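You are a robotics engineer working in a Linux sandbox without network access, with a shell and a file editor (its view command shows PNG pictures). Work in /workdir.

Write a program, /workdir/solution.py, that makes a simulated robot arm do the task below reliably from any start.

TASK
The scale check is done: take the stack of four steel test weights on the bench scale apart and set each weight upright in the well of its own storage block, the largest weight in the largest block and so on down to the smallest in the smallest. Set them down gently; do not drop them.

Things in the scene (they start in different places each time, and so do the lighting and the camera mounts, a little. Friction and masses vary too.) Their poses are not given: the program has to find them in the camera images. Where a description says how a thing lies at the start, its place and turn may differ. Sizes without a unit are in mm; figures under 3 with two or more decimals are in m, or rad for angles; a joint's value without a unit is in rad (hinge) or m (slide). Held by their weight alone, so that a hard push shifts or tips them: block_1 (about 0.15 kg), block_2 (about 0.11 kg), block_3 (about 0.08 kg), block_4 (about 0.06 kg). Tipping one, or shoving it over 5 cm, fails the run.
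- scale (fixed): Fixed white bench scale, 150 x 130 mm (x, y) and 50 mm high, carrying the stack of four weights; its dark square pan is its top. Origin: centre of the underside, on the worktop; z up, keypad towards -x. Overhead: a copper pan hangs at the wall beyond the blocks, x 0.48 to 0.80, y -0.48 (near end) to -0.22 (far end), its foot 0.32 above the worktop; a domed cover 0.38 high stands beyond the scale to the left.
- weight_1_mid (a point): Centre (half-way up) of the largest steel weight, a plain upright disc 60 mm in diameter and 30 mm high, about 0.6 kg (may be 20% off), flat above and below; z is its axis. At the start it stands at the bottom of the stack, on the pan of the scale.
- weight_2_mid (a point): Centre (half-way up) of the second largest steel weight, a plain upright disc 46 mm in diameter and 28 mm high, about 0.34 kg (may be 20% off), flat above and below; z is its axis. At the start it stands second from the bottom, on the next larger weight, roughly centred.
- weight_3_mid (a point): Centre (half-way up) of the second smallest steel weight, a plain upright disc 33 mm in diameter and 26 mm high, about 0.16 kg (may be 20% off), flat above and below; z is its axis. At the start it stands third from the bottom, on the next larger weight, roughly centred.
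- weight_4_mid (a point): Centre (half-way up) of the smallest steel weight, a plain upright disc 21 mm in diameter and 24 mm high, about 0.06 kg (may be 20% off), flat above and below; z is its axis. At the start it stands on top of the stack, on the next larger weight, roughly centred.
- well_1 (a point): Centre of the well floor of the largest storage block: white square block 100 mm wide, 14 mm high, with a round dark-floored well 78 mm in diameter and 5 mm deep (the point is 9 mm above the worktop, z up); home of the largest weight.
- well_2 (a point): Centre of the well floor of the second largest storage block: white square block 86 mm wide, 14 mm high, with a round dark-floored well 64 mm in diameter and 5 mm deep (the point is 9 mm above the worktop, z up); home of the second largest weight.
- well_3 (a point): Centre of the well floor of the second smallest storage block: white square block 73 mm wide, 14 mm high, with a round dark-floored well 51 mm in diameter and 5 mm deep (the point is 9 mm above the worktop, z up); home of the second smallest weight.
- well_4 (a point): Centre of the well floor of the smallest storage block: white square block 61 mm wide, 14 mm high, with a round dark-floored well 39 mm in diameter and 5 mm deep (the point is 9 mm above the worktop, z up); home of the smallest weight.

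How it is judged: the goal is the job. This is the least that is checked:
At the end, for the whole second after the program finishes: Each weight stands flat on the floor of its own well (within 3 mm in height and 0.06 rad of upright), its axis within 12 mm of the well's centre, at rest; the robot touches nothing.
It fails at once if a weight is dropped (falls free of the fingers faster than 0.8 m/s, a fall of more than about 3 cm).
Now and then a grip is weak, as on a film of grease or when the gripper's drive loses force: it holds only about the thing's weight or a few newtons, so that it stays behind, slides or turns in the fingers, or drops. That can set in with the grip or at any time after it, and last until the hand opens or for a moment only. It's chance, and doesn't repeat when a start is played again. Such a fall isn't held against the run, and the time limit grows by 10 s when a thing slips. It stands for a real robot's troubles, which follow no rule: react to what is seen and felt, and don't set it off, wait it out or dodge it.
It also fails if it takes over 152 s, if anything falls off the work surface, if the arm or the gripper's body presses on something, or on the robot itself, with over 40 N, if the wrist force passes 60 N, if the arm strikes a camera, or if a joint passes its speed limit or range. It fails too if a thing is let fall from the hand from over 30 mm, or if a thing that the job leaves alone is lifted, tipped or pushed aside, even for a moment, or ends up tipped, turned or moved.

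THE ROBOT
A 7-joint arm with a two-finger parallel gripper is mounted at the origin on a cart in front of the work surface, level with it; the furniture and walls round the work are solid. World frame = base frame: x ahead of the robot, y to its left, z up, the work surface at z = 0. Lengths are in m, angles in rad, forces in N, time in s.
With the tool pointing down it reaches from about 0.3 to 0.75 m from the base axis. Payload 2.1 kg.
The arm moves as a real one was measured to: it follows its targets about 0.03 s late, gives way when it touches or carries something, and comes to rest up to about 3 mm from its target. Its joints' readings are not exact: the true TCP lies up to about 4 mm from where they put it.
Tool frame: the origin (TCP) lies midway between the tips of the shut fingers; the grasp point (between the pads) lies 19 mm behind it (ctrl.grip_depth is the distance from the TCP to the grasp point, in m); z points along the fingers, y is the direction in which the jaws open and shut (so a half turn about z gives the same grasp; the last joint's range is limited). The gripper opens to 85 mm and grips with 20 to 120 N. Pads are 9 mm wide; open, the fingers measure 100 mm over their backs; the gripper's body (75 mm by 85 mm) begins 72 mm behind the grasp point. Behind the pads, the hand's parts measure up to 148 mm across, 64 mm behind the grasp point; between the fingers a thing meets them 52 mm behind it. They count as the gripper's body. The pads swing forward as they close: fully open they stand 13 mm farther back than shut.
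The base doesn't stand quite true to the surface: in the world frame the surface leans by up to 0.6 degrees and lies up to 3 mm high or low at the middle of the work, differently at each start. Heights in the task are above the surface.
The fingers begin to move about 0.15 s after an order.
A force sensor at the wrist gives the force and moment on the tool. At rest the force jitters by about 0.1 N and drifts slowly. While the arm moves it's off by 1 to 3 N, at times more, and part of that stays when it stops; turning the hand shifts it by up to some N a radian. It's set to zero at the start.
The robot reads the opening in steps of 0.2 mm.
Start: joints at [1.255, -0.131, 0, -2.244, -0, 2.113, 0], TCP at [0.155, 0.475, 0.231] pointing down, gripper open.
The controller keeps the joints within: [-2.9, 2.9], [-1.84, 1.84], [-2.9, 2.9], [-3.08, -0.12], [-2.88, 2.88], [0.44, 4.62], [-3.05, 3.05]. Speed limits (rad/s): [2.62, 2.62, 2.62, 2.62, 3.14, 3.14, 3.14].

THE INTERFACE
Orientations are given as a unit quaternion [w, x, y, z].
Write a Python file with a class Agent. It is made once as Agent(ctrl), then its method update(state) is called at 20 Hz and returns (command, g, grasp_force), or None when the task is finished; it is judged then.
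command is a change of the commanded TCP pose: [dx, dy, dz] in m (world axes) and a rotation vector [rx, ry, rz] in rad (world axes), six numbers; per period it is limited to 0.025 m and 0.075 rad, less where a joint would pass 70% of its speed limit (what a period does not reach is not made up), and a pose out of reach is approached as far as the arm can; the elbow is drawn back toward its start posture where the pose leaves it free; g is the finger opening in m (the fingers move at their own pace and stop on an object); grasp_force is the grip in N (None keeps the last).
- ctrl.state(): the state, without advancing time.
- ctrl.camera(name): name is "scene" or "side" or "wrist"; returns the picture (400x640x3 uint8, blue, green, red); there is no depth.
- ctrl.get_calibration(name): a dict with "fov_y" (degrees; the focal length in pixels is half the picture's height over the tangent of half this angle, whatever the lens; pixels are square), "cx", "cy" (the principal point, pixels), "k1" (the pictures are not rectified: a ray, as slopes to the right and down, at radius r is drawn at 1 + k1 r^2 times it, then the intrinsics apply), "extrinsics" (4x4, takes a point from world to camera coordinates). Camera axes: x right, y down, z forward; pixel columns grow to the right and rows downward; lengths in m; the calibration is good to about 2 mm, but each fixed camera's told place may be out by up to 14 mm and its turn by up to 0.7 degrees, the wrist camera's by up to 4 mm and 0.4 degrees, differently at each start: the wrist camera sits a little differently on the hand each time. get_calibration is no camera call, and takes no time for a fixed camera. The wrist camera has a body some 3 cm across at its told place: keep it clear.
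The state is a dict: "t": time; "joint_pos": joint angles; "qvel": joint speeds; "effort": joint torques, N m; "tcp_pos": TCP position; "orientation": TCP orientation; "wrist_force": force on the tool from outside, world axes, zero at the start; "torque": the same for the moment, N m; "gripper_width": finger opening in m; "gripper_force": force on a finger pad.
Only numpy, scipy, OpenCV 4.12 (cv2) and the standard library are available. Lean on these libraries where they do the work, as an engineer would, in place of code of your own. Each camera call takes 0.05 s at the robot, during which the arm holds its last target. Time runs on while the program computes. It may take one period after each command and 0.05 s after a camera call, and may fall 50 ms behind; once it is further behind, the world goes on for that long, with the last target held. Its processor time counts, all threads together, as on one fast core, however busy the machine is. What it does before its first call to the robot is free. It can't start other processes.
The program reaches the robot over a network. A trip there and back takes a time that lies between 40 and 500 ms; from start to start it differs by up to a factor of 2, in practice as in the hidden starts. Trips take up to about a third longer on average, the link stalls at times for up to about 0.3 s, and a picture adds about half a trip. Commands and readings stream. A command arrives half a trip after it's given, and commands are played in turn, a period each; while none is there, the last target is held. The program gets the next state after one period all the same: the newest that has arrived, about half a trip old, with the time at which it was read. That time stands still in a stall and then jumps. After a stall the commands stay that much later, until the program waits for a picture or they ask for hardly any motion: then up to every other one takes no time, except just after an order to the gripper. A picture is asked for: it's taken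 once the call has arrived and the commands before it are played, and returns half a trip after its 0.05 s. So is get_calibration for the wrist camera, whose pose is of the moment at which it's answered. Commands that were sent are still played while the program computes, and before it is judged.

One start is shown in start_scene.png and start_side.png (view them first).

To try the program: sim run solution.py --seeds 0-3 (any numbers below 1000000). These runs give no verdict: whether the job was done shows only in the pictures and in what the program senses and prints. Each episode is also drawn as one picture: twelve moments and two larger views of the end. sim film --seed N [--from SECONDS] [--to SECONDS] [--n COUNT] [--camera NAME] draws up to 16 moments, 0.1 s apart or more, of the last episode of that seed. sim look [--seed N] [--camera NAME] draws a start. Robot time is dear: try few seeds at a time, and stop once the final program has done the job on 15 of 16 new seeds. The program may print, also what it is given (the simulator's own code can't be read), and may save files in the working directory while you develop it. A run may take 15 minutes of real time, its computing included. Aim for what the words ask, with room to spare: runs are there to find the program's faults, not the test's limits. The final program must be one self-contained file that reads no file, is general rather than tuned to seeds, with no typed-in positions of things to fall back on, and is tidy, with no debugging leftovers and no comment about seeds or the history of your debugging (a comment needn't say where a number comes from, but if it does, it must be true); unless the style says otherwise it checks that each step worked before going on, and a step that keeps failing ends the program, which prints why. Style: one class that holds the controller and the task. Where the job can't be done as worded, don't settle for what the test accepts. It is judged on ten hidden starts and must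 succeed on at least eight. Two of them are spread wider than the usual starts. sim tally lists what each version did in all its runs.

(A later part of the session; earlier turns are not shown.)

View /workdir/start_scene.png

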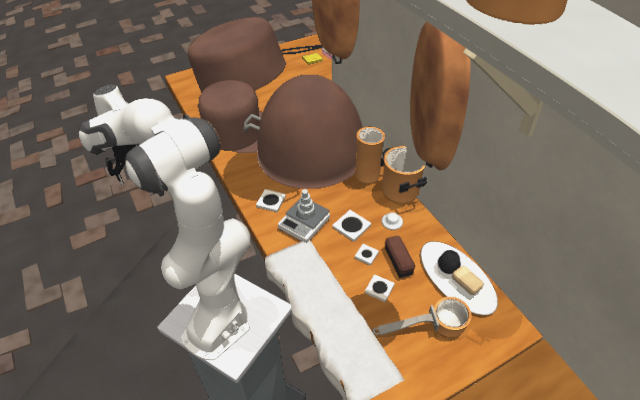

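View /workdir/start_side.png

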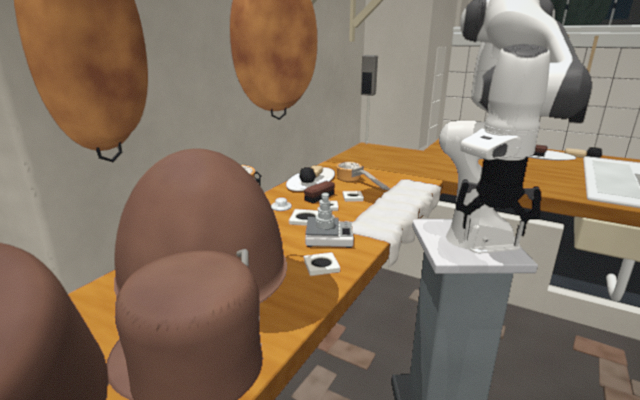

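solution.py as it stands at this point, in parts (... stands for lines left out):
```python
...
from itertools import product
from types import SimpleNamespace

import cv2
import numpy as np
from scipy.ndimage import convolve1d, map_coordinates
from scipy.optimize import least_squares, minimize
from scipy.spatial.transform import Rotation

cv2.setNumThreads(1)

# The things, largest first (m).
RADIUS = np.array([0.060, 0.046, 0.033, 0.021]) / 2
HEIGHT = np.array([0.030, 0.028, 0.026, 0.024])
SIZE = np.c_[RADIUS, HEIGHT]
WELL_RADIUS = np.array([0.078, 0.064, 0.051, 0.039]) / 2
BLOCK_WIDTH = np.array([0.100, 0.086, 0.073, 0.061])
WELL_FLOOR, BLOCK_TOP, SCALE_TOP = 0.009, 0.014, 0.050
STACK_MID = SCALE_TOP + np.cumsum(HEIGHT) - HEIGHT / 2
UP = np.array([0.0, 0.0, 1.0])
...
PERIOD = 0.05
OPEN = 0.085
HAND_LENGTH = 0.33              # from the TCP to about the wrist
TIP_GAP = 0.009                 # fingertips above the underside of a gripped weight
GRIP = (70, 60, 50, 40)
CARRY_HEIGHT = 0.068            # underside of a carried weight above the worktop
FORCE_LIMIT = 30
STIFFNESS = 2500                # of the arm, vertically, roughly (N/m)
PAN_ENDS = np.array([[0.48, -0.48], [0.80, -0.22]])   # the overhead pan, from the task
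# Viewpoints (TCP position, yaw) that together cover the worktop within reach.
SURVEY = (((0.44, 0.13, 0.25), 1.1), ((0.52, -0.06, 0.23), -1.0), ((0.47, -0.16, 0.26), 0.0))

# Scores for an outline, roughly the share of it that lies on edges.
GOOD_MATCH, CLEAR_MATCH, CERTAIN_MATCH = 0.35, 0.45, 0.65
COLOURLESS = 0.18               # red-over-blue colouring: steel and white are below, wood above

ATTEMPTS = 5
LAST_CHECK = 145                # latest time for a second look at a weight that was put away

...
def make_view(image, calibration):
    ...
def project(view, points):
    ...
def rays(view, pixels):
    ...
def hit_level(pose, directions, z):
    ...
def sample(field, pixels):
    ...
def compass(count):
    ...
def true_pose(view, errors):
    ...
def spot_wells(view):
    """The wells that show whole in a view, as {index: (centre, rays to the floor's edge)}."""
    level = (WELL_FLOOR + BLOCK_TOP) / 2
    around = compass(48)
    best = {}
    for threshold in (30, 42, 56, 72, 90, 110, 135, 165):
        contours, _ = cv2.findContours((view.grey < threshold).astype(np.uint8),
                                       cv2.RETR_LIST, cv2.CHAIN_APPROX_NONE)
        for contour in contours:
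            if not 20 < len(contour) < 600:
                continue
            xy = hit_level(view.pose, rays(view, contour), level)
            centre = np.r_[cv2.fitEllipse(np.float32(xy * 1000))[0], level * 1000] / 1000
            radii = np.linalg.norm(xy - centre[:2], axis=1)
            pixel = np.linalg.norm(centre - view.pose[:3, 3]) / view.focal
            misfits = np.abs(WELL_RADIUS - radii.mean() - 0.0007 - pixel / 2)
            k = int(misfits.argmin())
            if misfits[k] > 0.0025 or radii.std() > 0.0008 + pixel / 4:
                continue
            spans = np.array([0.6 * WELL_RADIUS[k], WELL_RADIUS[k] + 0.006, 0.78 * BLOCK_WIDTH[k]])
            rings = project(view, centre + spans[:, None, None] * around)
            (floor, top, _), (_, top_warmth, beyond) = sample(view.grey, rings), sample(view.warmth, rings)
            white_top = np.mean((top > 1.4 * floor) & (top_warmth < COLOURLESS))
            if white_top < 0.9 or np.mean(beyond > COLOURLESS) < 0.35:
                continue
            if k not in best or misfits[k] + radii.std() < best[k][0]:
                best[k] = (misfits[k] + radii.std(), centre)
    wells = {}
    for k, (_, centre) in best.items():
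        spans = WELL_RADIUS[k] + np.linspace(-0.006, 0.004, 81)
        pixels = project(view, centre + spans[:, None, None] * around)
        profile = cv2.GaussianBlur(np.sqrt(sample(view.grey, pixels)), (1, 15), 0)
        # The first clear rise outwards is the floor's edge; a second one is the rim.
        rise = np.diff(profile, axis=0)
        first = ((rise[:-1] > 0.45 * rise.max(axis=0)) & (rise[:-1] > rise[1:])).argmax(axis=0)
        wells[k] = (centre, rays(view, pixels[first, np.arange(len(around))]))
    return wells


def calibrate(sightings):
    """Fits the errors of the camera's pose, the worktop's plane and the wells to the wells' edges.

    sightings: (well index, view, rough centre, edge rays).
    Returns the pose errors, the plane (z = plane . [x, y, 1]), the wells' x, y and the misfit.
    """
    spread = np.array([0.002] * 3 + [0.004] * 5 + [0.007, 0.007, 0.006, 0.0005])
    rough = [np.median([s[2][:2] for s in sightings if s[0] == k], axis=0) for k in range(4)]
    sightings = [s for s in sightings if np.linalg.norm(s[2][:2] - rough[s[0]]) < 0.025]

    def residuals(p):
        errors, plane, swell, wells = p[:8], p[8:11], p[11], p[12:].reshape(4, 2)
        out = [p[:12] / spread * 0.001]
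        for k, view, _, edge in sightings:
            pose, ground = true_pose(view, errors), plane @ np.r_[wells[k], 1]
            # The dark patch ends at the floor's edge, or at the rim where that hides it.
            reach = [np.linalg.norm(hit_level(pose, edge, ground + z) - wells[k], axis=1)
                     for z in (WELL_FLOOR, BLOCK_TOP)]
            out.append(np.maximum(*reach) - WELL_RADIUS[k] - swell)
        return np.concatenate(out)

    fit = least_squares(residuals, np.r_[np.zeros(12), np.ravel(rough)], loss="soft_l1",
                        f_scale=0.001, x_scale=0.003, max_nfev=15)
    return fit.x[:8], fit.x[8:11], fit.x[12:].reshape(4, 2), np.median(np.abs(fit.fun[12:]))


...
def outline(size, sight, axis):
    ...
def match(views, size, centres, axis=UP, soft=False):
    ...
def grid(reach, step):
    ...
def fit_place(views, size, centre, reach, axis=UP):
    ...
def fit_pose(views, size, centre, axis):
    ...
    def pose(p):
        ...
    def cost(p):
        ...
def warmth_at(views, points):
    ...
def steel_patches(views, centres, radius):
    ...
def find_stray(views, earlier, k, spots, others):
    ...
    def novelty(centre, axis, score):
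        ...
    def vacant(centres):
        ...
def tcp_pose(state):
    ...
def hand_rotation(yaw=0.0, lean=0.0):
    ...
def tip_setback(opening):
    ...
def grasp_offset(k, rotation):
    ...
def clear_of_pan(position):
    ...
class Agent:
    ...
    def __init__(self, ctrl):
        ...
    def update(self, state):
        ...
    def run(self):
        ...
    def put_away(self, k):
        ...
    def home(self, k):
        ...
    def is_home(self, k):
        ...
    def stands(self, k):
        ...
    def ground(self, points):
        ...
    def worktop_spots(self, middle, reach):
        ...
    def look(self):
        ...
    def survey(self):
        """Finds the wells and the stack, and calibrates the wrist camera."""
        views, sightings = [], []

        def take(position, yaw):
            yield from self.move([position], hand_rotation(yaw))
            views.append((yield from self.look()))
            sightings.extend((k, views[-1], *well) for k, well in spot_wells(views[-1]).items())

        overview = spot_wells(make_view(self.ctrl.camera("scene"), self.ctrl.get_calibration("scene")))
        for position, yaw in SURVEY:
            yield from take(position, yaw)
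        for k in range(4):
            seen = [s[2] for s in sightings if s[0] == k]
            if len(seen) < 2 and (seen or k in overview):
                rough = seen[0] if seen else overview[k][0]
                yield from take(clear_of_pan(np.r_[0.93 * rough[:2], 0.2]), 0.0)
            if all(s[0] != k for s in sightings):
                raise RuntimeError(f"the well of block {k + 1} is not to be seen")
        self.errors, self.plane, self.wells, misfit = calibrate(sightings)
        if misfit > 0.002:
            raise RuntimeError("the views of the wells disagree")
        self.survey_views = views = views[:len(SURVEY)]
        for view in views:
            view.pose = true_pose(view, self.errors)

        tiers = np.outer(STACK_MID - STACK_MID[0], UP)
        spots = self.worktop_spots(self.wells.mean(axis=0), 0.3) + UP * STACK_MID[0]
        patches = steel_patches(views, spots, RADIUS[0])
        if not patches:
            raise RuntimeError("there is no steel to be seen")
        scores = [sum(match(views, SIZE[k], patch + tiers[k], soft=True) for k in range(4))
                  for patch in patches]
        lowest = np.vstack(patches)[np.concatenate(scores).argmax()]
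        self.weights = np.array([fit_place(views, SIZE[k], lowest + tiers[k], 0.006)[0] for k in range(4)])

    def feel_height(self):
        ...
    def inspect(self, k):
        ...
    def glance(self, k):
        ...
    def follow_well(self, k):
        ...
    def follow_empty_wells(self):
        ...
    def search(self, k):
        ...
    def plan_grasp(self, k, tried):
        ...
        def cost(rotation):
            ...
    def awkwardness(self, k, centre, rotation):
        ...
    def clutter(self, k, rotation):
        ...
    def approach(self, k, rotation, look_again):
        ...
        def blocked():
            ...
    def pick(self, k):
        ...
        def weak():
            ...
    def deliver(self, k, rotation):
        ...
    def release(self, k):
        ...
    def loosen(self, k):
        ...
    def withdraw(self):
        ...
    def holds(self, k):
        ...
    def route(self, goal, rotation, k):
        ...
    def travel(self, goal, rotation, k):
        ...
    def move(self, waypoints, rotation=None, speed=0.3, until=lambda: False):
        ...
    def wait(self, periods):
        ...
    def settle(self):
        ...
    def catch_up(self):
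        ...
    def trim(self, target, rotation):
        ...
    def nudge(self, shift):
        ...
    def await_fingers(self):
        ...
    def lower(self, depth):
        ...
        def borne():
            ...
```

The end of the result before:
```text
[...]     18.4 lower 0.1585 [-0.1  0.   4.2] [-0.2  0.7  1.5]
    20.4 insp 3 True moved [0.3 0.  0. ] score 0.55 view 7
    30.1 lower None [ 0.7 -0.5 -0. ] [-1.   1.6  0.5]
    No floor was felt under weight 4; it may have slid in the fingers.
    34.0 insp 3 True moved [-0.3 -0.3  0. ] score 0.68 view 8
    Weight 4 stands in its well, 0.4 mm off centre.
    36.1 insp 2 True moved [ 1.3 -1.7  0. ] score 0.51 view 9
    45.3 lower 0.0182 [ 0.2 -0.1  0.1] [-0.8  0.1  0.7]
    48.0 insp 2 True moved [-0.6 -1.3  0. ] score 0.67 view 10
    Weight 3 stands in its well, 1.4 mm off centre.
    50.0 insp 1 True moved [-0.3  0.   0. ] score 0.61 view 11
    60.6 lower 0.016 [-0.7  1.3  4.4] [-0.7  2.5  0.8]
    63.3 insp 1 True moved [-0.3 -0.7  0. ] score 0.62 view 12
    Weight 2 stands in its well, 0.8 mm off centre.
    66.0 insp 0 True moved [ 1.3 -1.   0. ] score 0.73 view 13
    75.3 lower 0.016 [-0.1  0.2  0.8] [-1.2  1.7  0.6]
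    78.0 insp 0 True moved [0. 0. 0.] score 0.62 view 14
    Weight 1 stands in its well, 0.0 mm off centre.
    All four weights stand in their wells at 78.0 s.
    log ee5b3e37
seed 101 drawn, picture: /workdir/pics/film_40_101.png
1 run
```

```bash
cd /workdir; sim run solution.py --seeds 200-207 > f2.txt; sim run solution.py --seeds 208-215 >> f2.txt; grep -v "printed\|off centre\|drawn" f2.txt; grep -o "[0-9.]* mm off" f2.txt | sort -n | tail -3
```

```text
seed 200: ran (82.13 s, 0.89 s of it while the program computed)
  peaks (forces smoothed over 0.04 s; joint_speed as a share of its limit): {'wrist_N': 10.48, 'joint_speed': 0.42}
    All four weights stand in their wells at 80.7 s.
seed 201: ran (79.68 s, 0.86 s of it while the program computed)
  peaks (forces smoothed over 0.04 s; joint_speed as a share of its limit): {'wrist_N': 10.1, 'joint_speed': 0.42}
    No floor was felt under weight 4; it may have slid in the fingers.
    All four weights stand in their wells at 78.2 s.
seed 202: ran (73.29 s, 0.93 s of it while the program computed)
  peaks (forces smoothed over 0.04 s; joint_speed as a share of its limit): {'wrist_N': 10.23, 'joint_speed': 0.44}
    All four weights stand in their wells at 71.9 s.
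seed 203: ran (97.66 s, 0.87 s of it while the program computed)
  peaks (forces smoothed over 0.04 s; joint_speed as a share of its limit): {'wrist_N': 10.08, 'joint_speed': 0.42}
    The grip on weight 3 is weak; taking it anew.
    The grip on weight 2 is weak; taking it anew.
    The grip on weight 1 is weak; taking it anew.
    All four weights stand in their wells at 96.2 s.
seed 204: ran (74.18 s, 0.72 s of it while the program computed)
  peaks (forces smoothed over 0.04 s; joint_speed as a share of its limit): {'wrist_N': 9.14, 'joint_speed': 0.42}
    All four weights stand in their wells at 72.8 s.
seed 205: ran (80.44 s, 1.03 s of it while the program computed)
  peaks (forces smoothed over 0.04 s; joint_speed as a share of its limit): {'wrist_N': 9.57, 'joint_speed': 0.42}
    All four weights stand in their wells at 79.0 s.
seed 206: ran (80.18 s, 0.92 s of it while the program computed)
  peaks (forces smoothed over 0.04 s; joint_speed as a share of its limit): {'wrist_N': 8.89, 'joint_speed': 0.42}
    All four weights stand in their wells at 78.8 s.
seed 207: ran (74.48 s, 0.91 s of it while the program computed)
  peaks (forces smoothed over 0.04 s; joint_speed as a share of its limit): {'wrist_N': 9.28, 'joint_speed': 0.44}
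    All four weights stand in their wells at 73.1 s.
8 run
seed 208: ran (83.31 s, 0.81 s of it while the program computed)
  peaks (forces smoothed over 0.04 s; joint_speed as a share of its limit): {'wrist_N': 9.31, 'joint_speed': 0.42}
    All four weights stand in their wells at 81.9 s.
seed 209: ran (89.89 s, 0.68 s of it while the program computed)
  peaks (forces smoothed over 0.04 s; joint_speed as a share of its limit): {'wrist_N': 9.4, 'joint_speed': 0.42}
    The grip on weight 2 is weak; taking it anew.
    All four weights stand in their wells at 88.5 s.
seed 210: ran (80.44 s, 0.69 s of it while the program computed)
  peaks (forces smoothed over 0.04 s; joint_speed as a share of its limit): {'wrist_N': 9.85, 'joint_speed': 0.44}
    All four weights stand in their wells at 79.0 s.
seed 211: ran (102.44 s, 0.67 s of it while the program computed)
  peaks (forces smoothed over 0.04 s; joint_speed as a share of its limit): {'wrist_N': 9.32, 'joint_speed': 0.42}
    The grip on weight 3 is weak; taking it anew.
    The grip on weight 2 is weak; taking it anew.
    The grip on weight 2 is weak; taking it anew.
    All four weights stand in their wells at 101.0 s.
seed 212: ran (82.85 s, 0.83 s of it while the program computed)
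  peaks (forces smoothed over 0.04 s; joint_speed as a share of its limit): {'wrist_N': 10.46, 'joint_speed': 0.42}
    All four weights stand in their wells at 81.4 s.
seed 213: ran (41.91 s, 0.65 s of it while the program computed)
  peaks (forces smoothed over 0.04 s; joint_speed as a share of its limit): {'wrist_N': 14.65, 'joint_speed': 0.42}
    The grip on weight 4 is weak; taking it anew.
    The grip on weight 4 is weak; taking it anew.
    Stopped at 40.5 s: the hand ran into something.
seed 214: ran (77.86 s, 0.85 s of it while the program computed)
  peaks (forces smoothed over 0.04 s; joint_speed as a share of its limit): {'wrist_N': 11.07, 'joint_speed': 0.44}
    No floor was felt under weight 4; it may have slid in the fingers.
    All four weights stand in their wells at 76.5 s.
seed 215: ran (84.38 s, 1.01 s of it while the program computed)
  peaks (forces smoothed over 0.04 s; joint_speed as a share of its limit): {'wrist_N': 8.92, 'joint_speed': 0.43}
    The grip on weight 3 is weak; taking it anew.
    All four weights stand in their wells at 83.0 s.
8 run
4.1 mm off
4.1 mm off
5.5 mm off
```

```bash
cd /workdir; grep "ran (\| [3-9]\.[0-9] mm" f2.txt | grep -B1 "mm off"; p=$(sim film --seed 213 --from 23 --to 41.7 --n 16 --camera wrist | cut -d' ' -f2); cp $p m.png;p=$(sim film --seed 213 --from 39.2 --to 41 --n 12 --camera wrist | cut -d' ' -f2); cp $p m2.png
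```

View /workdir/m.png

View /workdir/m2.png

```text
seed 201: ran (79.68 s, 0.86 s of it while the program computed)
    Weight 4 stands in its well, 5.5 mm off centre.
seed 202: ran (73.29 s, 0.93 s of it while the program computed)
    Weight 1 stands in its well, 4.1 mm off centre.
seed 203: ran (97.66 s, 0.87 s of it while the program computed)
    Weight 4 stands in its well, 4.1 mm off centre.
```

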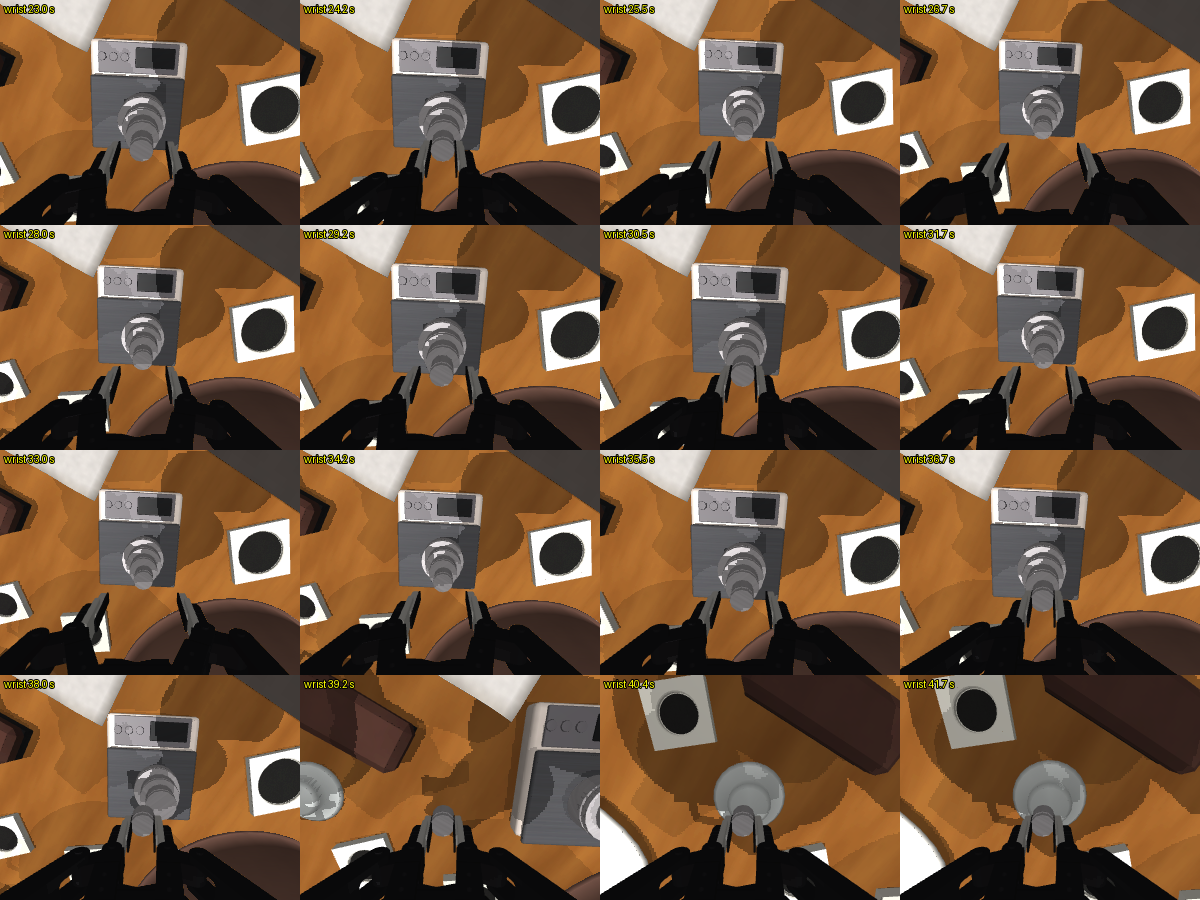

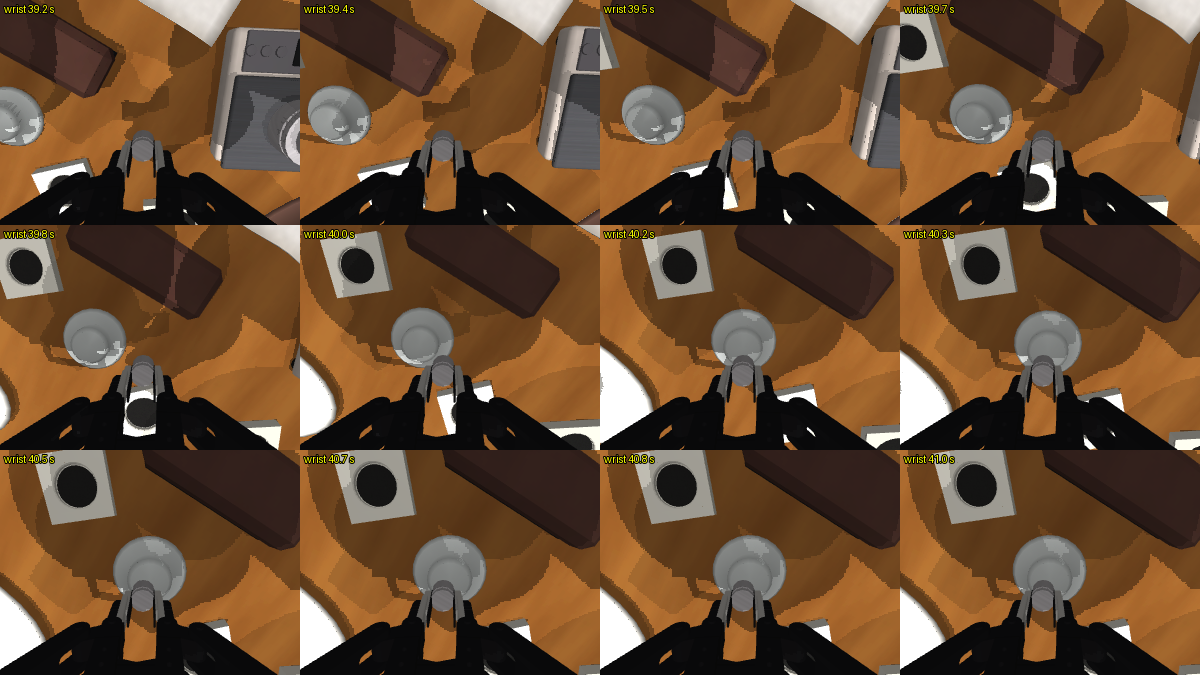

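```bash
cd /workdir; cat solution.py devtail.py > sv.py; cat >> sv.py <<'E'
def _run(s): yield from s.survey()
Agent.run=_run
E
sim run sv.py --seeds 213 | tee o.txt; n=$(awk '/log /{print $2}' o.txt); python3 - <<E
from solution import *
import pickle
r=pickle.load(open('d/r_$n.pkl','rb'));T=[]
for i,c,t,p in r['V']:
    v=make_view(i,c);w=spot_wells(v);print({k:x[0][:2].round(3) for k,x in w.items()});i=i.copy()
    for k,x in w.items(): cv2.putText(i,str(k),tuple(project(v,x[0]).astype(int).tolist()),0,.6,(0,255,0),2)
    T.append(i)
while len(T)%3:T.append(T[0]*0)
cv2.imwrite('m.png',np.vstack([np.hstack(T[i:i+3]) for i in range(0,len(T),3)]))
E
```

View /workdir/m.png

```text
seed 213: ran (15.13 s, 0.7 s of it while the program computed)
  peaks (forces smoothed over 0.04 s; joint_speed as a share of its limit): {'wrist_N': 1.69, 'joint_speed': 0.42}
  printed:
    cal [0, 0, 1, 1, 2, 2, 2, 3, 3] [-0.0006 -0.0008 -0.0003  0.0023 -0.0006  0.0034  0.009  -0.0005] [ 0.0006  0.0022 -0.0005] [ 0.4919  0.2312  0.6561 -0.0917  0.5901 -0.2425  0.4971 -0.3096] 0.00027
    13.1 survey [0.4835 0.0258 0.0648] None
    log edc7c1c2
seed 213 drawn, picture: /workdir/pics/film_57_213.png
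1 run
{3: array([ 0.403, -0.379]), 2: array([ 0.659, -0.103]), 1: array([0.493, 0.217]), 0: array([0.493, 0.217])}
{0: array([0.491, 0.231])}
{3: array([ 0.593, -0.246]), 2: array([ 0.593, -0.247])}
{3: array([ 0.401, -0.373]), 1: array([ 0.658, -0.093]), 2: array([ 0.593, -0.244])}
{0: array([0.493, 0.231])}
{1: array([ 0.657, -0.092]), 2: array([ 0.593, -0.244])}
```

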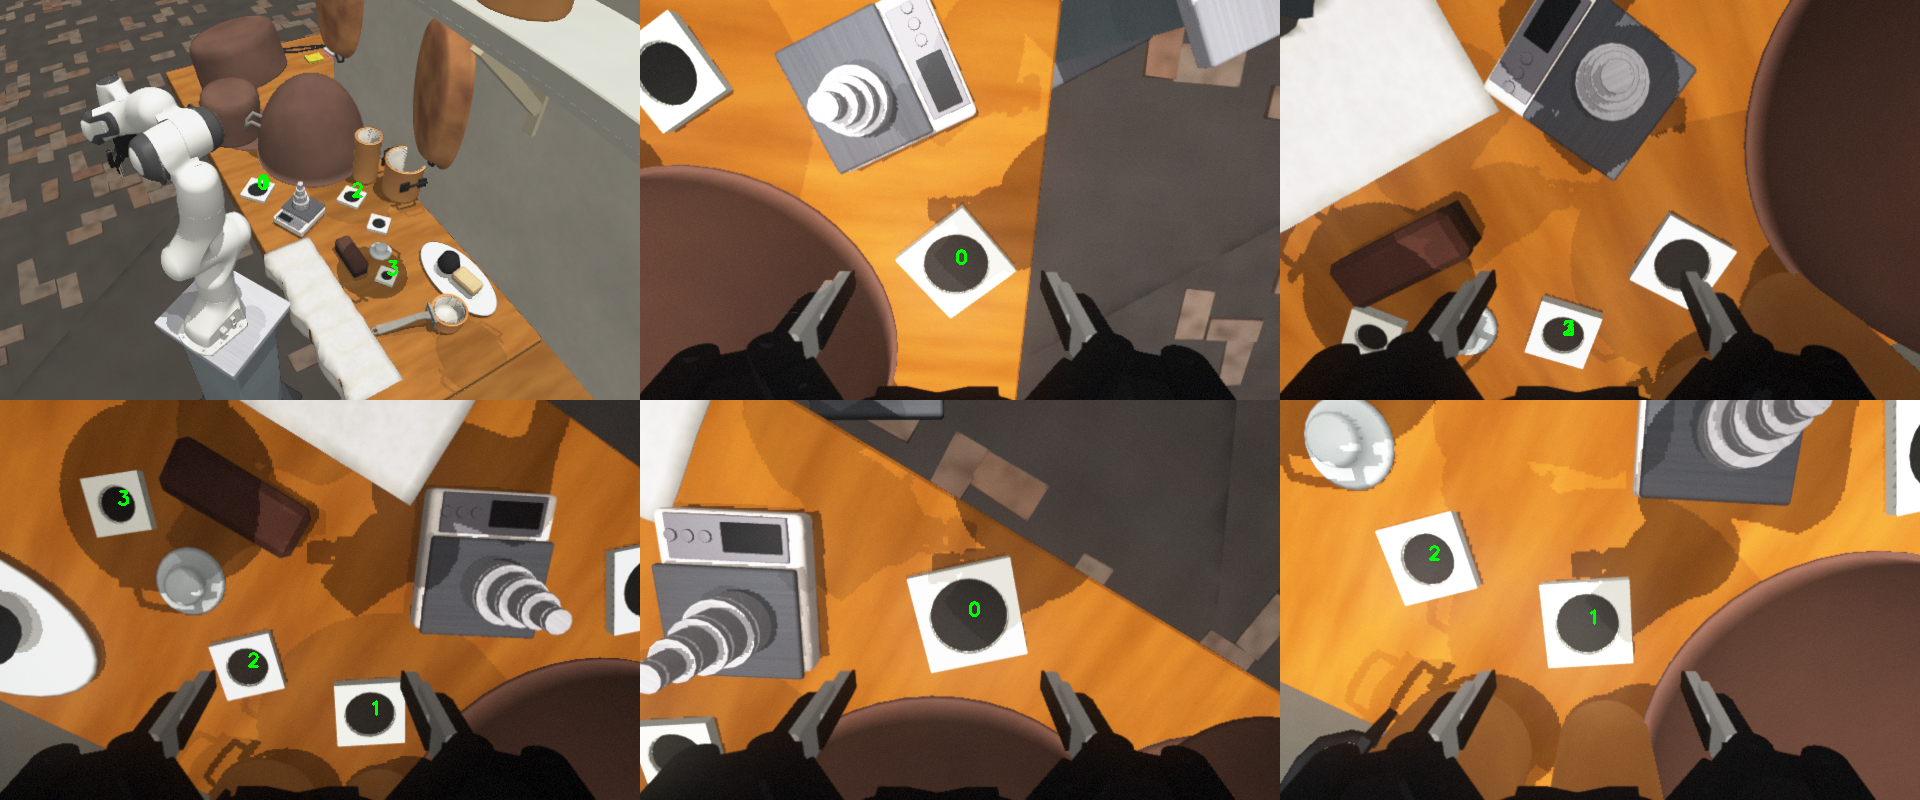

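```bash
cd /workdir; cp solution.py old.py; python3 - <<'E'
s=open('solution.py').read()
def rep(a,b):
    global s
    assert s.count(a)==1,(a,s.count(a)); s=s.replace(a,b)
rep('''            if k not in best or misfits[k] + radii.std() < best[k][0]:
                best[k] = (misfits[k] + radii.std(), centre)
    wells = {}
    for k, (_, centre) in best.items():
''','''            # Only a threshold well between the floor's and the top's grey gives the true size.
            dark, light = np.median(floor), np.percentile(top, 20)
            if 0.15 < (threshold - dark) / (light - dark + 1) < 0.75:
                candidates.append((misfits[k] + radii.std(), k, centre))
    wells = {}
    for _, k, centre in sorted(candidates, key=lambda candidate: candidate[0]):
        if k in wells or any(np.linalg.norm(centre - other) < 0.04 for other, _ in wells.values()):
            continue
''')
rep("    best = {}\n","    candidates = []\n")
rep('''    sightings = [s for s in sightings if np.linalg.norm(s[2][:2] - rough[s[0]]) < 0.025]
''','')
rep('''def calibrate(''','''def agreeing(sightings, k):
    """The largest group of sightings that put well k in the same place."""
    own = [s for s in sightings if s[0] == k]
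    return max(([s for s in own if np.linalg.norm(s[2] - t[2]) < 0.03] for t in own), key=len, default=[])


def calibrate(''')
a=s.index("            seen = [s[2] for s in sightings if s[0] == k]"); b=s.index('            raise RuntimeError("the views of the wells disagree")')
s=s[:a]+'''            places = [s[2] for s in sightings if s[0] == k] + ([overview[k][0]] if k in overview else [])
            for place in places:
                if len(agreeing(sightings, k)) < 2:
                    yield from take(clear_of_pan(np.r_[0.93 * place[:2], 0.2]), 0.0)
            if 2 * len(agreeing(sightings, k)) <= sum(s[0] == k for s in sightings):
                raise RuntimeError(f"the well of block {k + 1} is not to be made out")
        trusted = [s for k in range(4) for s in agreeing(sightings, k)]
        self.errors, self.plane, self.wells, misfit = calibrate(trusted)
        if misfit > 0.002 or pdist(self.wells).min() < BLOCK_WIDTH.min():
'''+s[b:]
rep("from scipy.spatial.transform","from scipy.spatial.distance import pdist\nfrom scipy.spatial.transform")
open('solution.py','w').write(s)
E
cat > t5.py <<'E'
import solution,old,pickle,glob,numpy as np
for M in (old,solution):
    good=bad=sg=sb=0;mn=[]
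    for f in glob.glob('d/r_*'):
        r=pickle.load(open(f,'rb'));W=r['wells'].copy()
        if 'edc7c1c2' in f: W[3]=.401,-.373
        cnt=np.zeros(4,int)
        for n,(i,c,t,p) in enumerate(r['V'][:7]):
            if n and t[2]<.195: continue
            for k,w in M.spot_wells(M.make_view(i,c)).items():
                ok=np.linalg.norm(w[0][:2]-W[k])<.045
                if n: good+=ok;bad+=not ok;cnt[k]+=ok
                else: sg+=ok;sb+=not ok
        mn.append(cnt.min())
    print(M.__name__,len(mn),'wrist',good,bad,'scene',sg,sb,np.bincount(mn))
    R,k=pickle.load(open('d/reg.pkl','rb'));print(np.bincount([len(M.spot_wells(M.make_view(R[s],k))) for s in R]))
E
python3 t5.py
```

```text
old 28 wrist 240 2 scene 92 20 [ 0  3 25]
[ 0  0  0  1 59]
solution 28 wrist 239 0 scene 102 4 [ 0  4 24]
[ 0  0  1 17 42]
```

```bash
cd /workdir; cat > t6.py <<'E'
from solution import *
import pickle,glob
T=[]
for f in glob.glob('d/r_*'):
    r=pickle.load(open(f,'rb'));W=r['wells'].copy()
    if 'edc7c1c2' in f: W[3]=.401,-.373
    for n,(i,c,t,p) in enumerate(r['V'][:8]):
        if n==0 or t[2]<.195: continue
        v=make_view(i,c);w=spot_wells(v)
        for k in range(4):
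            P=project(v,np.r_[W[k],.012]+compass(16)*(WELL_RADIUS[k]+.008));u=P.mean(0)
            if k not in w and (P>0).all() and (P<[640,275]).all():
                T.append(cv2.putText(cv2.resize(cv2.getRectSubPix(i,(150,150),tuple(u)),(300,300)),f'{f[4:9]} v{n} k{k}',(5,20),0,.6,(0,255,0),2))
print(len(T))
while len(T)%6 or not T:T.append(np.zeros((300,300,3),'u1'))
cv2.imwrite('m.png',np.vstack([np.hstack(T[i:i+6]) for i in range(0,len(T),6)]))
E
python3 t6.py
```

View /workdir/m.png

```text
0
```

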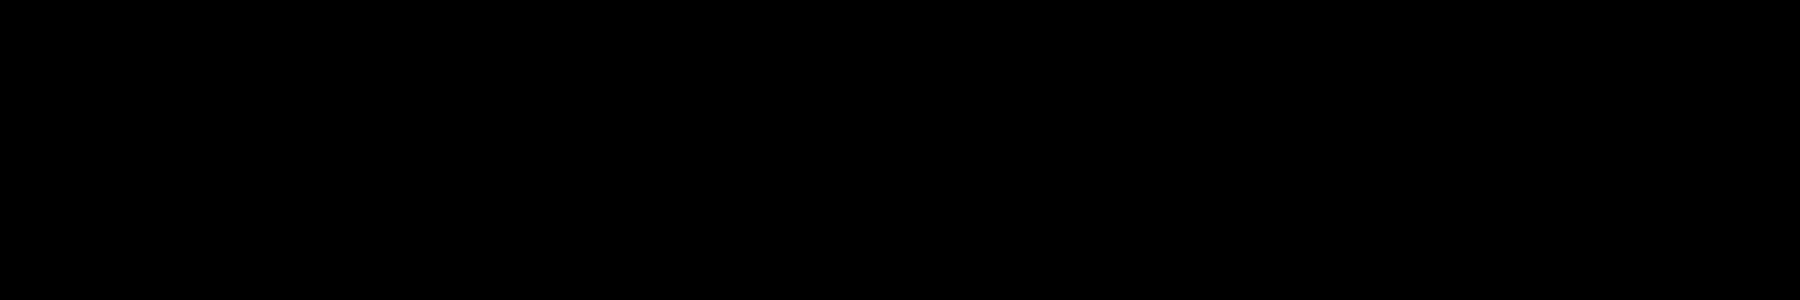

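```bash
cd /workdir; python3 - <<'E'
s=open('solution.py').read()
def rep(a,b):
    global s
    assert s.count(a)==1,(a,s.count(a)); s=s.replace(a,b)
rep('''        overview = spot_wells(make_view(self.ctrl.camera("scene"), self.ctrl.get_calibration("scene")))
''','')
rep('''        for k in range(4):
            places = [s[2] for s in sightings if s[0] == k] + ([overview[k][0]] if k in overview else [])
            for place in places:
''','''        for position in FLANKS:
            if len({s[0] for s in sightings}) < 4:
                yield from take(position, 0.0)
        for k in range(4):
            for place in [s[2] for s in sightings if s[0] == k]:
''')
rep("# Viewpoints (TCP position, yaw) that together cover the worktop within reach.\n","\n# Viewpoints (TCP position, yaw) over the worktop, and further ones for what those leave hidden.\n")
rep("0.26), 0.0))\n","0.26), 0.0))\nFLANKS = ((0.60, -0.09, 0.21), (0.45, -0.25, 0.21), (0.47, 0.22, 0.21))\n")
open('solution.py','w').write(s)
E
sim run solution.py --seeds 213 | grep -v printed;  sim run solution.py --seeds 300-307 > f3.txt; grep -v "printed\|off centre\|drawn" f3.txt
```

```text
seed 213: ran (82.08 s, 0.68 s of it while the program computed)
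  peaks (forces smoothed over 0.04 s; joint_speed as a share of its limit): {'wrist_N': 10.56, 'joint_speed': 0.42}
    Weight 4 stands in its well, 0.4 mm off centre.
    Weight 3 stands in its well, 0.3 mm off centre.
    Weight 2 stands in its well, 0.8 mm off centre.
    Weight 1 stands in its well, 0.5 mm off centre.
    All four weights stand in their wells at 80.7 s.
seed 213 drawn, picture: /workdir/pics/film_58_213.png
1 run
seed 300: ran (80.28 s, 0.76 s of it while the program computed)
  peaks (forces smoothed over 0.04 s; joint_speed as a share of its limit): {'wrist_N': 9.79, 'joint_speed': 0.44}
    The grip on weight 2 is weak; taking it anew.
    All four weights stand in their wells at 78.9 s.
seed 301: ran (87.72 s, 0.72 s of it while the program computed)
  peaks (forces smoothed over 0.04 s; joint_speed as a share of its limit): {'wrist_N': 9.55, 'joint_speed': 0.42}
    The grip on weight 1 is weak; taking it anew.
    All four weights stand in their wells at 86.3 s.
seed 302: ran (79.75 s, 0.73 s of it while the program computed)
  peaks (forces smoothed over 0.04 s; joint_speed as a share of its limit): {'wrist_N': 9.53, 'joint_speed': 0.42}
    All four weights stand in their wells at 78.3 s.
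seed 303: ran (104.61 s, 2.6 s of it while the program computed)
  peaks (forces smoothed over 0.04 s; joint_speed as a share of its limit): {'wrist_N': 10.39, 'joint_speed': 0.7}
    Weight 3 slipped out of the fingers.
    All four weights stand in their wells at 103.2 s.
seed 304: ran (80.36 s, 0.81 s of it while the program computed)
  peaks (forces smoothed over 0.04 s; joint_speed as a share of its limit): {'wrist_N': 9.31, 'joint_speed': 0.42}
    All four weights stand in their wells at 79.0 s.
seed 305: ran (79.3 s, 0.68 s of it while the program computed)
  peaks (forces smoothed over 0.04 s; joint_speed as a share of its limit): {'wrist_N': 10.67, 'joint_speed': 0.42}
    All four weights stand in their wells at 77.9 s.
seed 306: ran (72.7 s, 0.82 s of it while the program computed)
  peaks (forces smoothed over 0.04 s; joint_speed as a share of its limit): {'wrist_N': 9.75, 'joint_speed': 0.42}
    All four weights stand in their wells at 71.3 s.
seed 307: ran (81.16 s, 0.91 s of it while the program computed)
  peaks (forces smoothed over 0.04 s; joint_speed as a share of its limit): {'wrist_N': 10.27, 'joint_speed': 0.42}
    All four weights stand in their wells at 79.8 s.
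8 run
```

```bash
cd /workdir; sim run solution.py --seeds 308-315 > f4.txt; grep -v "printed\|off centre\|drawn" f4.txt; cat f3.txt f4.txt | grep -o "[0-9.]* mm off" | sort -n | awk '{a[NR]=$1}END{print a[int(NR/2)],a[NR-1],a[NR]}'; python3 -c "
import cv2,numpy as np,re
P=re.findall(r'picture: (\S+)',open('f3.txt').read()+open('f4.txt').read())
T=[]
for p in P:
    i=cv2.imread(p);a=cv2.resize(i[450+85:450+175,900+105:900+225],(320,240),interpolation=cv2.INTER_CUBIC);b=cv2.resize(i[675+130:675+370,210:390],(180,240))
    T.append(cv2.putText(np.hstack([a,b]),p[-7:-4],(5,20),0,.7,(0,255,0),2))
cv2.imwrite('m.png',np.vstack([np.hstack(T[i:i+4]) for i in range(0,16,4)]))"; p=$(sim film --seed 303 --from 36 --to 70 --n 16 --camera wrist | cut -d' ' -f2); cp $p m2.png; sim tally | tail -8
```

View /workdir/m.png

View /workdir/m2.png

```text
seed 308: ran (77.89 s, 0.92 s of it while the program computed)
  peaks (forces smoothed over 0.04 s; joint_speed as a share of its limit): {'wrist_N': 9.98, 'joint_speed': 0.44}
    All four weights stand in their wells at 76.5 s.
seed 309: ran (74.45 s, 0.64 s of it while the program computed)
  peaks (forces smoothed over 0.04 s; joint_speed as a share of its limit): {'wrist_N': 10.02, 'joint_speed': 0.42}
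    All four weights stand in their wells at 73.0 s.
seed 310: ran (80.38 s, 0.84 s of it while the program computed)
  peaks (forces smoothed over 0.04 s; joint_speed as a share of its limit): {'wrist_N': 9.3, 'joint_speed': 0.42}
    The grip on weight 4 is weak; taking it anew.
    All four weights stand in their wells at 79.0 s.
seed 311: ran (72.87 s, 0.9 s of it while the program computed)
  peaks (forces smoothed over 0.04 s; joint_speed as a share of its limit): {'wrist_N': 10.42, 'joint_speed': 0.42}
    All four weights stand in their wells at 71.5 s.
seed 312: ran (80.74 s, 0.59 s of it while the program computed)
  peaks (forces smoothed over 0.04 s; joint_speed as a share of its limit): {'wrist_N': 10.39, 'joint_speed': 0.42}
    All four weights stand in their wells at 79.3 s.
seed 313: ran (91.58 s, 0.88 s of it while the program computed)
  peaks (forces smoothed over 0.04 s; joint_speed as a share of its limit): {'wrist_N': 9.59, 'joint_speed': 0.42}
    The grip on weight 2 is weak; taking it anew.
    All four weights stand in their wells at 90.2 s.
seed 314: ran (79.09 s, 0.71 s of it while the program computed)
  peaks (forces smoothed over 0.04 s; joint_speed as a share of its limit): {'wrist_N': 9.74, 'joint_speed': 0.42}
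    All four weights stand in their wells at 77.7 s.
seed 315: ran (88.28 s, 0.8 s of it while the program computed)
  peaks (forces smoothed over 0.04 s; joint_speed as a share of its limit): {'wrist_N': 10.04, 'joint_speed': 0.42}
    The grip on weight 1 is weak; taking it anew.
    All four weights stand in their wells at 86.9 s.
8 run
0.8 2.0 4.8
version 8, drop.py: 5 runs, on seeds 26-30; peak wrist force 19 N, highest fall 122 mm, largest shift of a thing to be left alone 58 mm
version 9, drop.py: 2 runs, on seeds 31-32; peak wrist force 13 N, highest fall 55 mm, largest shift of a thing to be left alone 0 mm
version 10, solution.py: 8 runs, on seeds 100-107; peak wrist force 11 N, highest fall 0 mm, largest shift of a thing to be left alone 0 mm
version 11, slide.py: 1 runs, on seeds 101; peak wrist force 10 N, highest fall 4 mm, largest shift of a thing to be left alone 0 mm
version 12, slide.py: 1 runs, on seeds 101; peak wrist force 10 N, highest fall 1 mm, largest shift of a thing to be left alone 0 mm
version 13, solution.py: 16 runs, on seeds 200-215; peak wrist force 15 N, highest fall 1 mm, largest shift of a thing to be left alone 0 mm
version 14, sv.py: 1 runs, on seeds 213; peak wrist force 2 N, highest fall 0 mm, largest shift of a thing to be left alone 0 mm
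version 15, solution.py as it stands: 17 runs, on seeds 213,300-315; peak wrist force 11 N, highest fall 66 mm, largest shift of a thing to be left alone 0 mm
```

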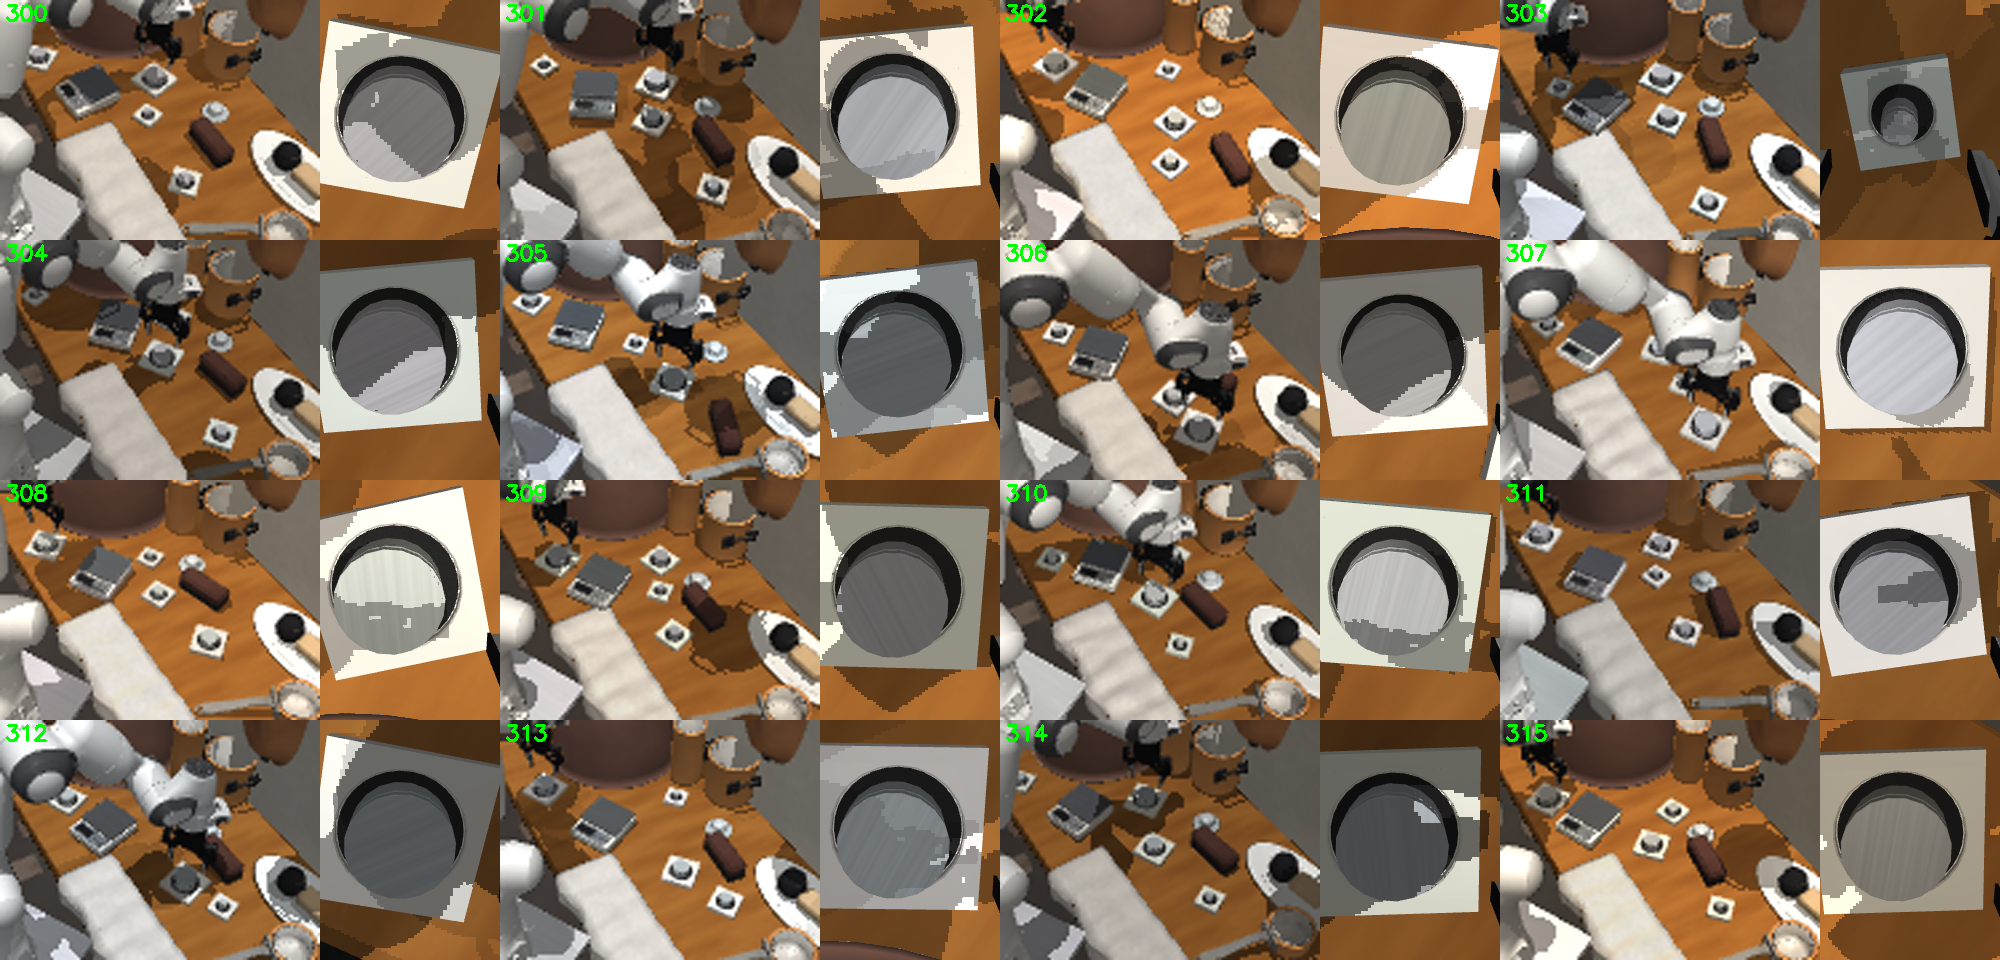

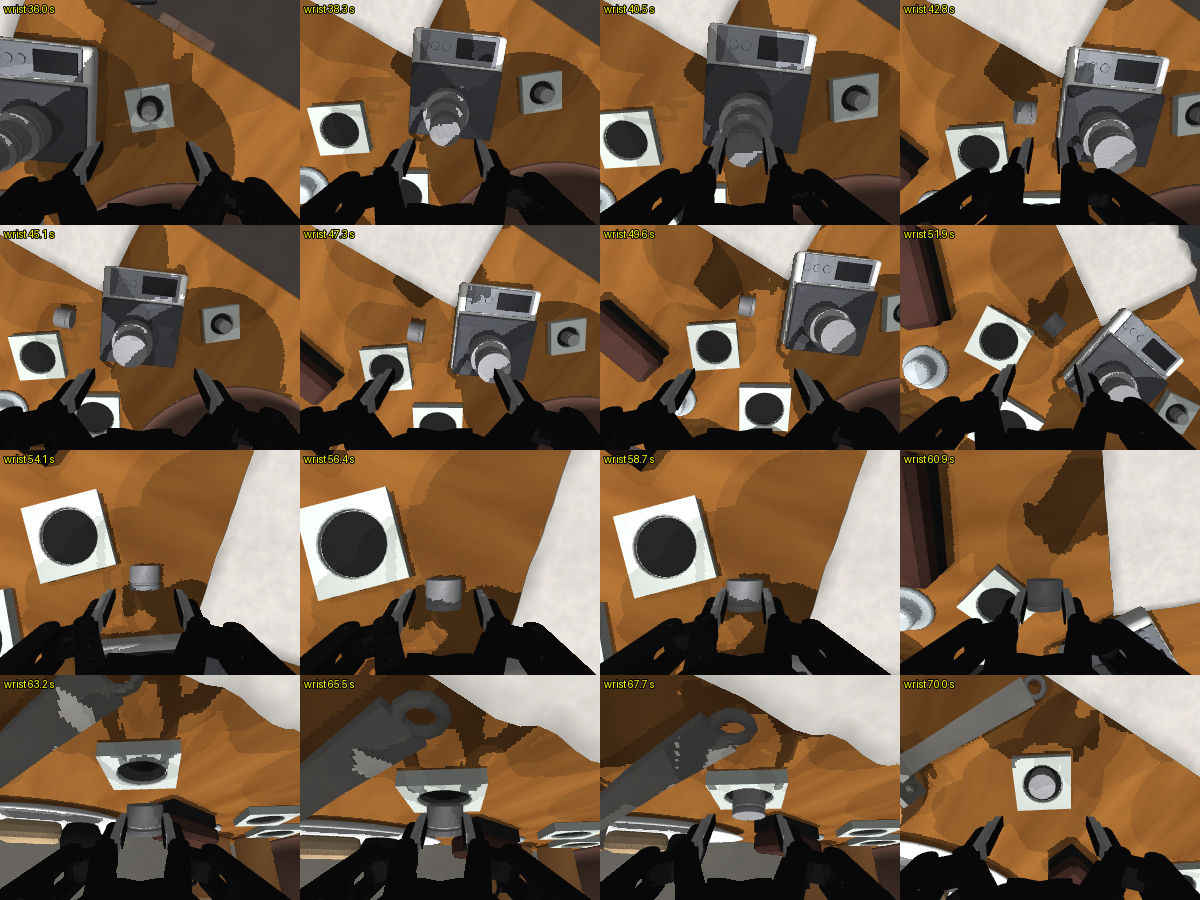

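```bash
cd /workdir; sim tally | head -8; python3 -c "
import cv2,numpy as np
T=[]
for s in range(26,31):
    i=cv2.imread(f'pics/film_28_{s}.png');T.append(np.vstack([cv2.resize(i[y+85:y+195,x+115:x+245],(390,330),interpolation=cv2.INTER_CUBIC) for x,y in((0,0),(900,0),(900,450))]))
cv2.imwrite('m.png',np.hstack(T))"; mkdir -p dev; mv p0.py p1.py t?.py u.py vis.py reg.py show.py gf.py clr.py old.py sv.py dev.py drop*.py slide*.py devtail.py *.txt d dev/; grep -n -i "seed\|open(\|debug" solution.py; python3 -c "import solution"; ls
```

View /workdir/m.png

```text
versions 1-3: 4 runs
version 4, dev.py: 6 runs, on seeds 3-8; peak wrist force 49 N, highest fall 1 mm, largest shift of a thing to be left alone 0 mm
version 5, drop.py: 3 runs, on seeds 9-11; peak wrist force 18 N, highest fall 86 mm, largest shift of a thing to be left alone 0 mm
version 6, drop.py: 4 runs, on seeds 11-14; peak wrist force 20 N, highest fall 96 mm, largest shift of a thing to be left alone 10 mm
version 7, dev.py: 6 runs, on seeds 20-25; peak wrist force 10 N, highest fall 0 mm, largest shift of a thing to be left alone 0 mm
version 8, drop.py: 5 runs, on seeds 26-30; peak wrist force 19 N, highest fall 122 mm, largest shift of a thing to be left alone 58 mm
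version 9, drop.py: 2 runs, on seeds 31-32; peak wrist force 13 N, highest fall 55 mm, largest shift of a thing to be left alone 0 mm
version 10, solution.py: 8 runs, on seeds 100-107; peak wrist force 11 N, highest fall 0 mm, largest shift of a thing to be left alone 0 mm
dev
m.png
m2.png
pics
solution.py
start_scene.png
start_side.png
```

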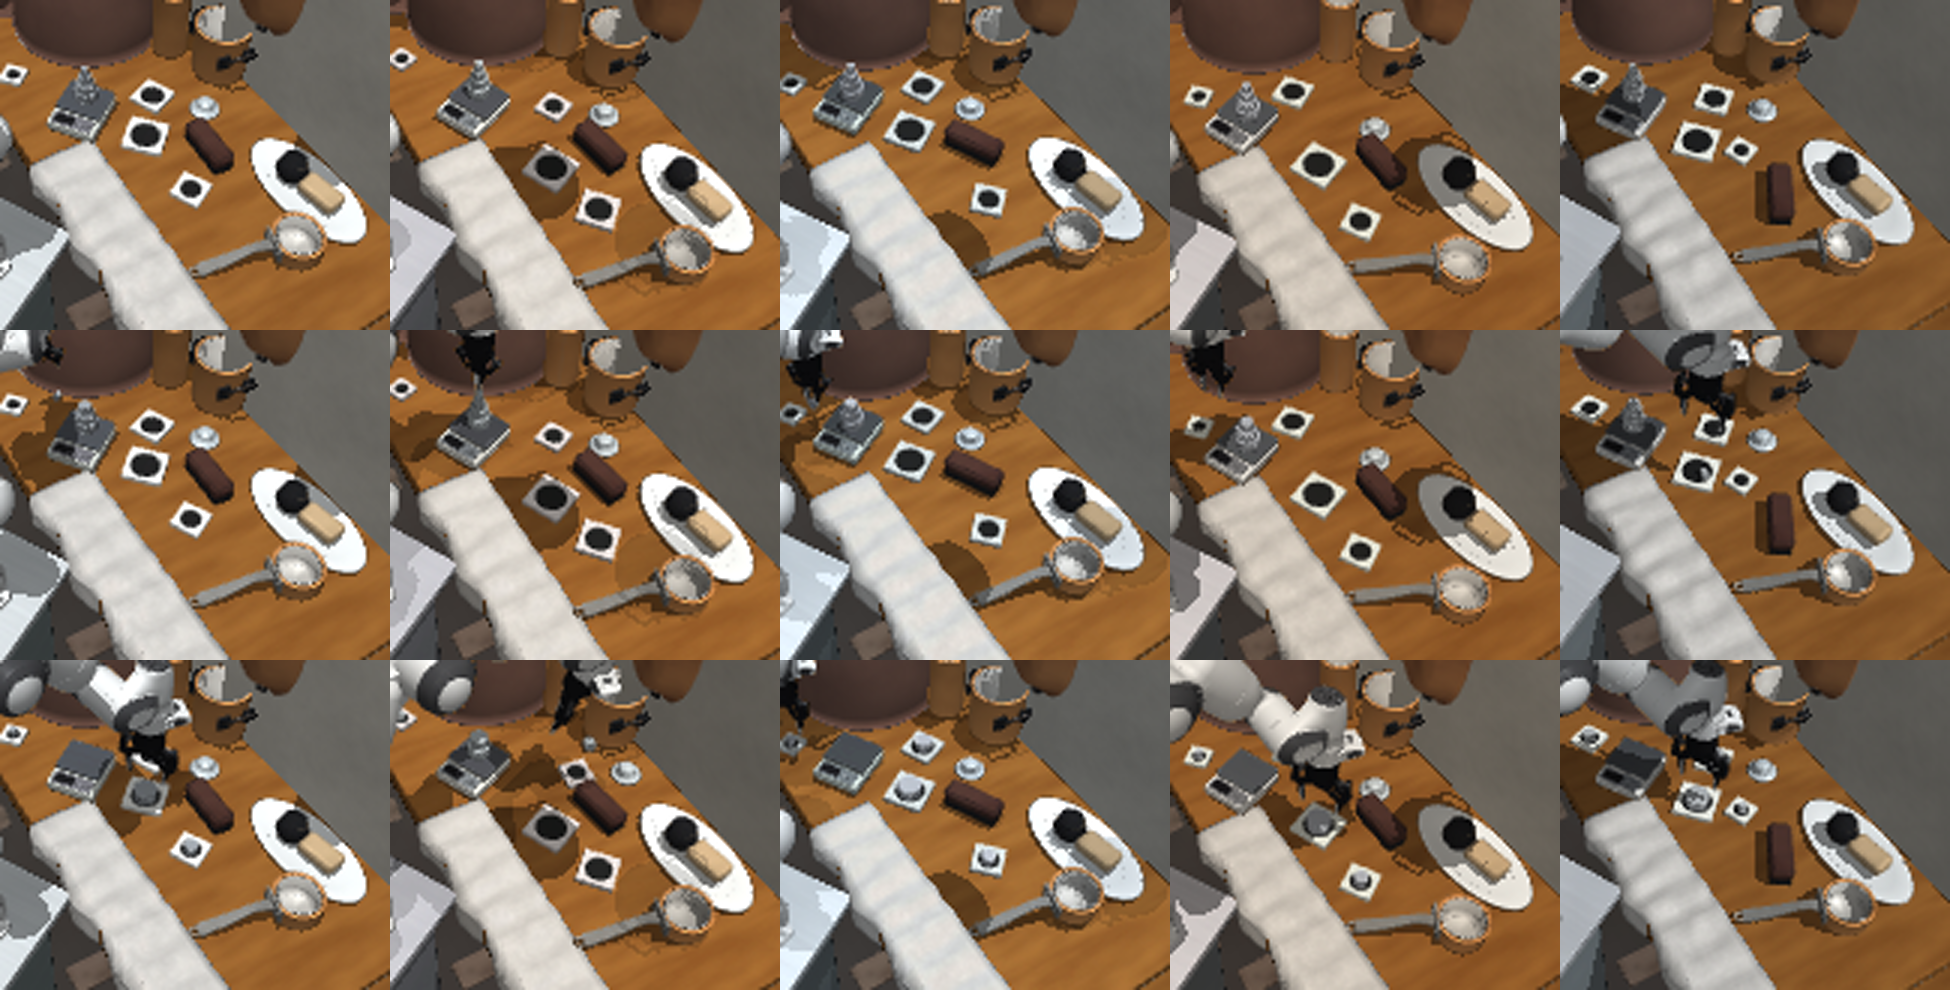

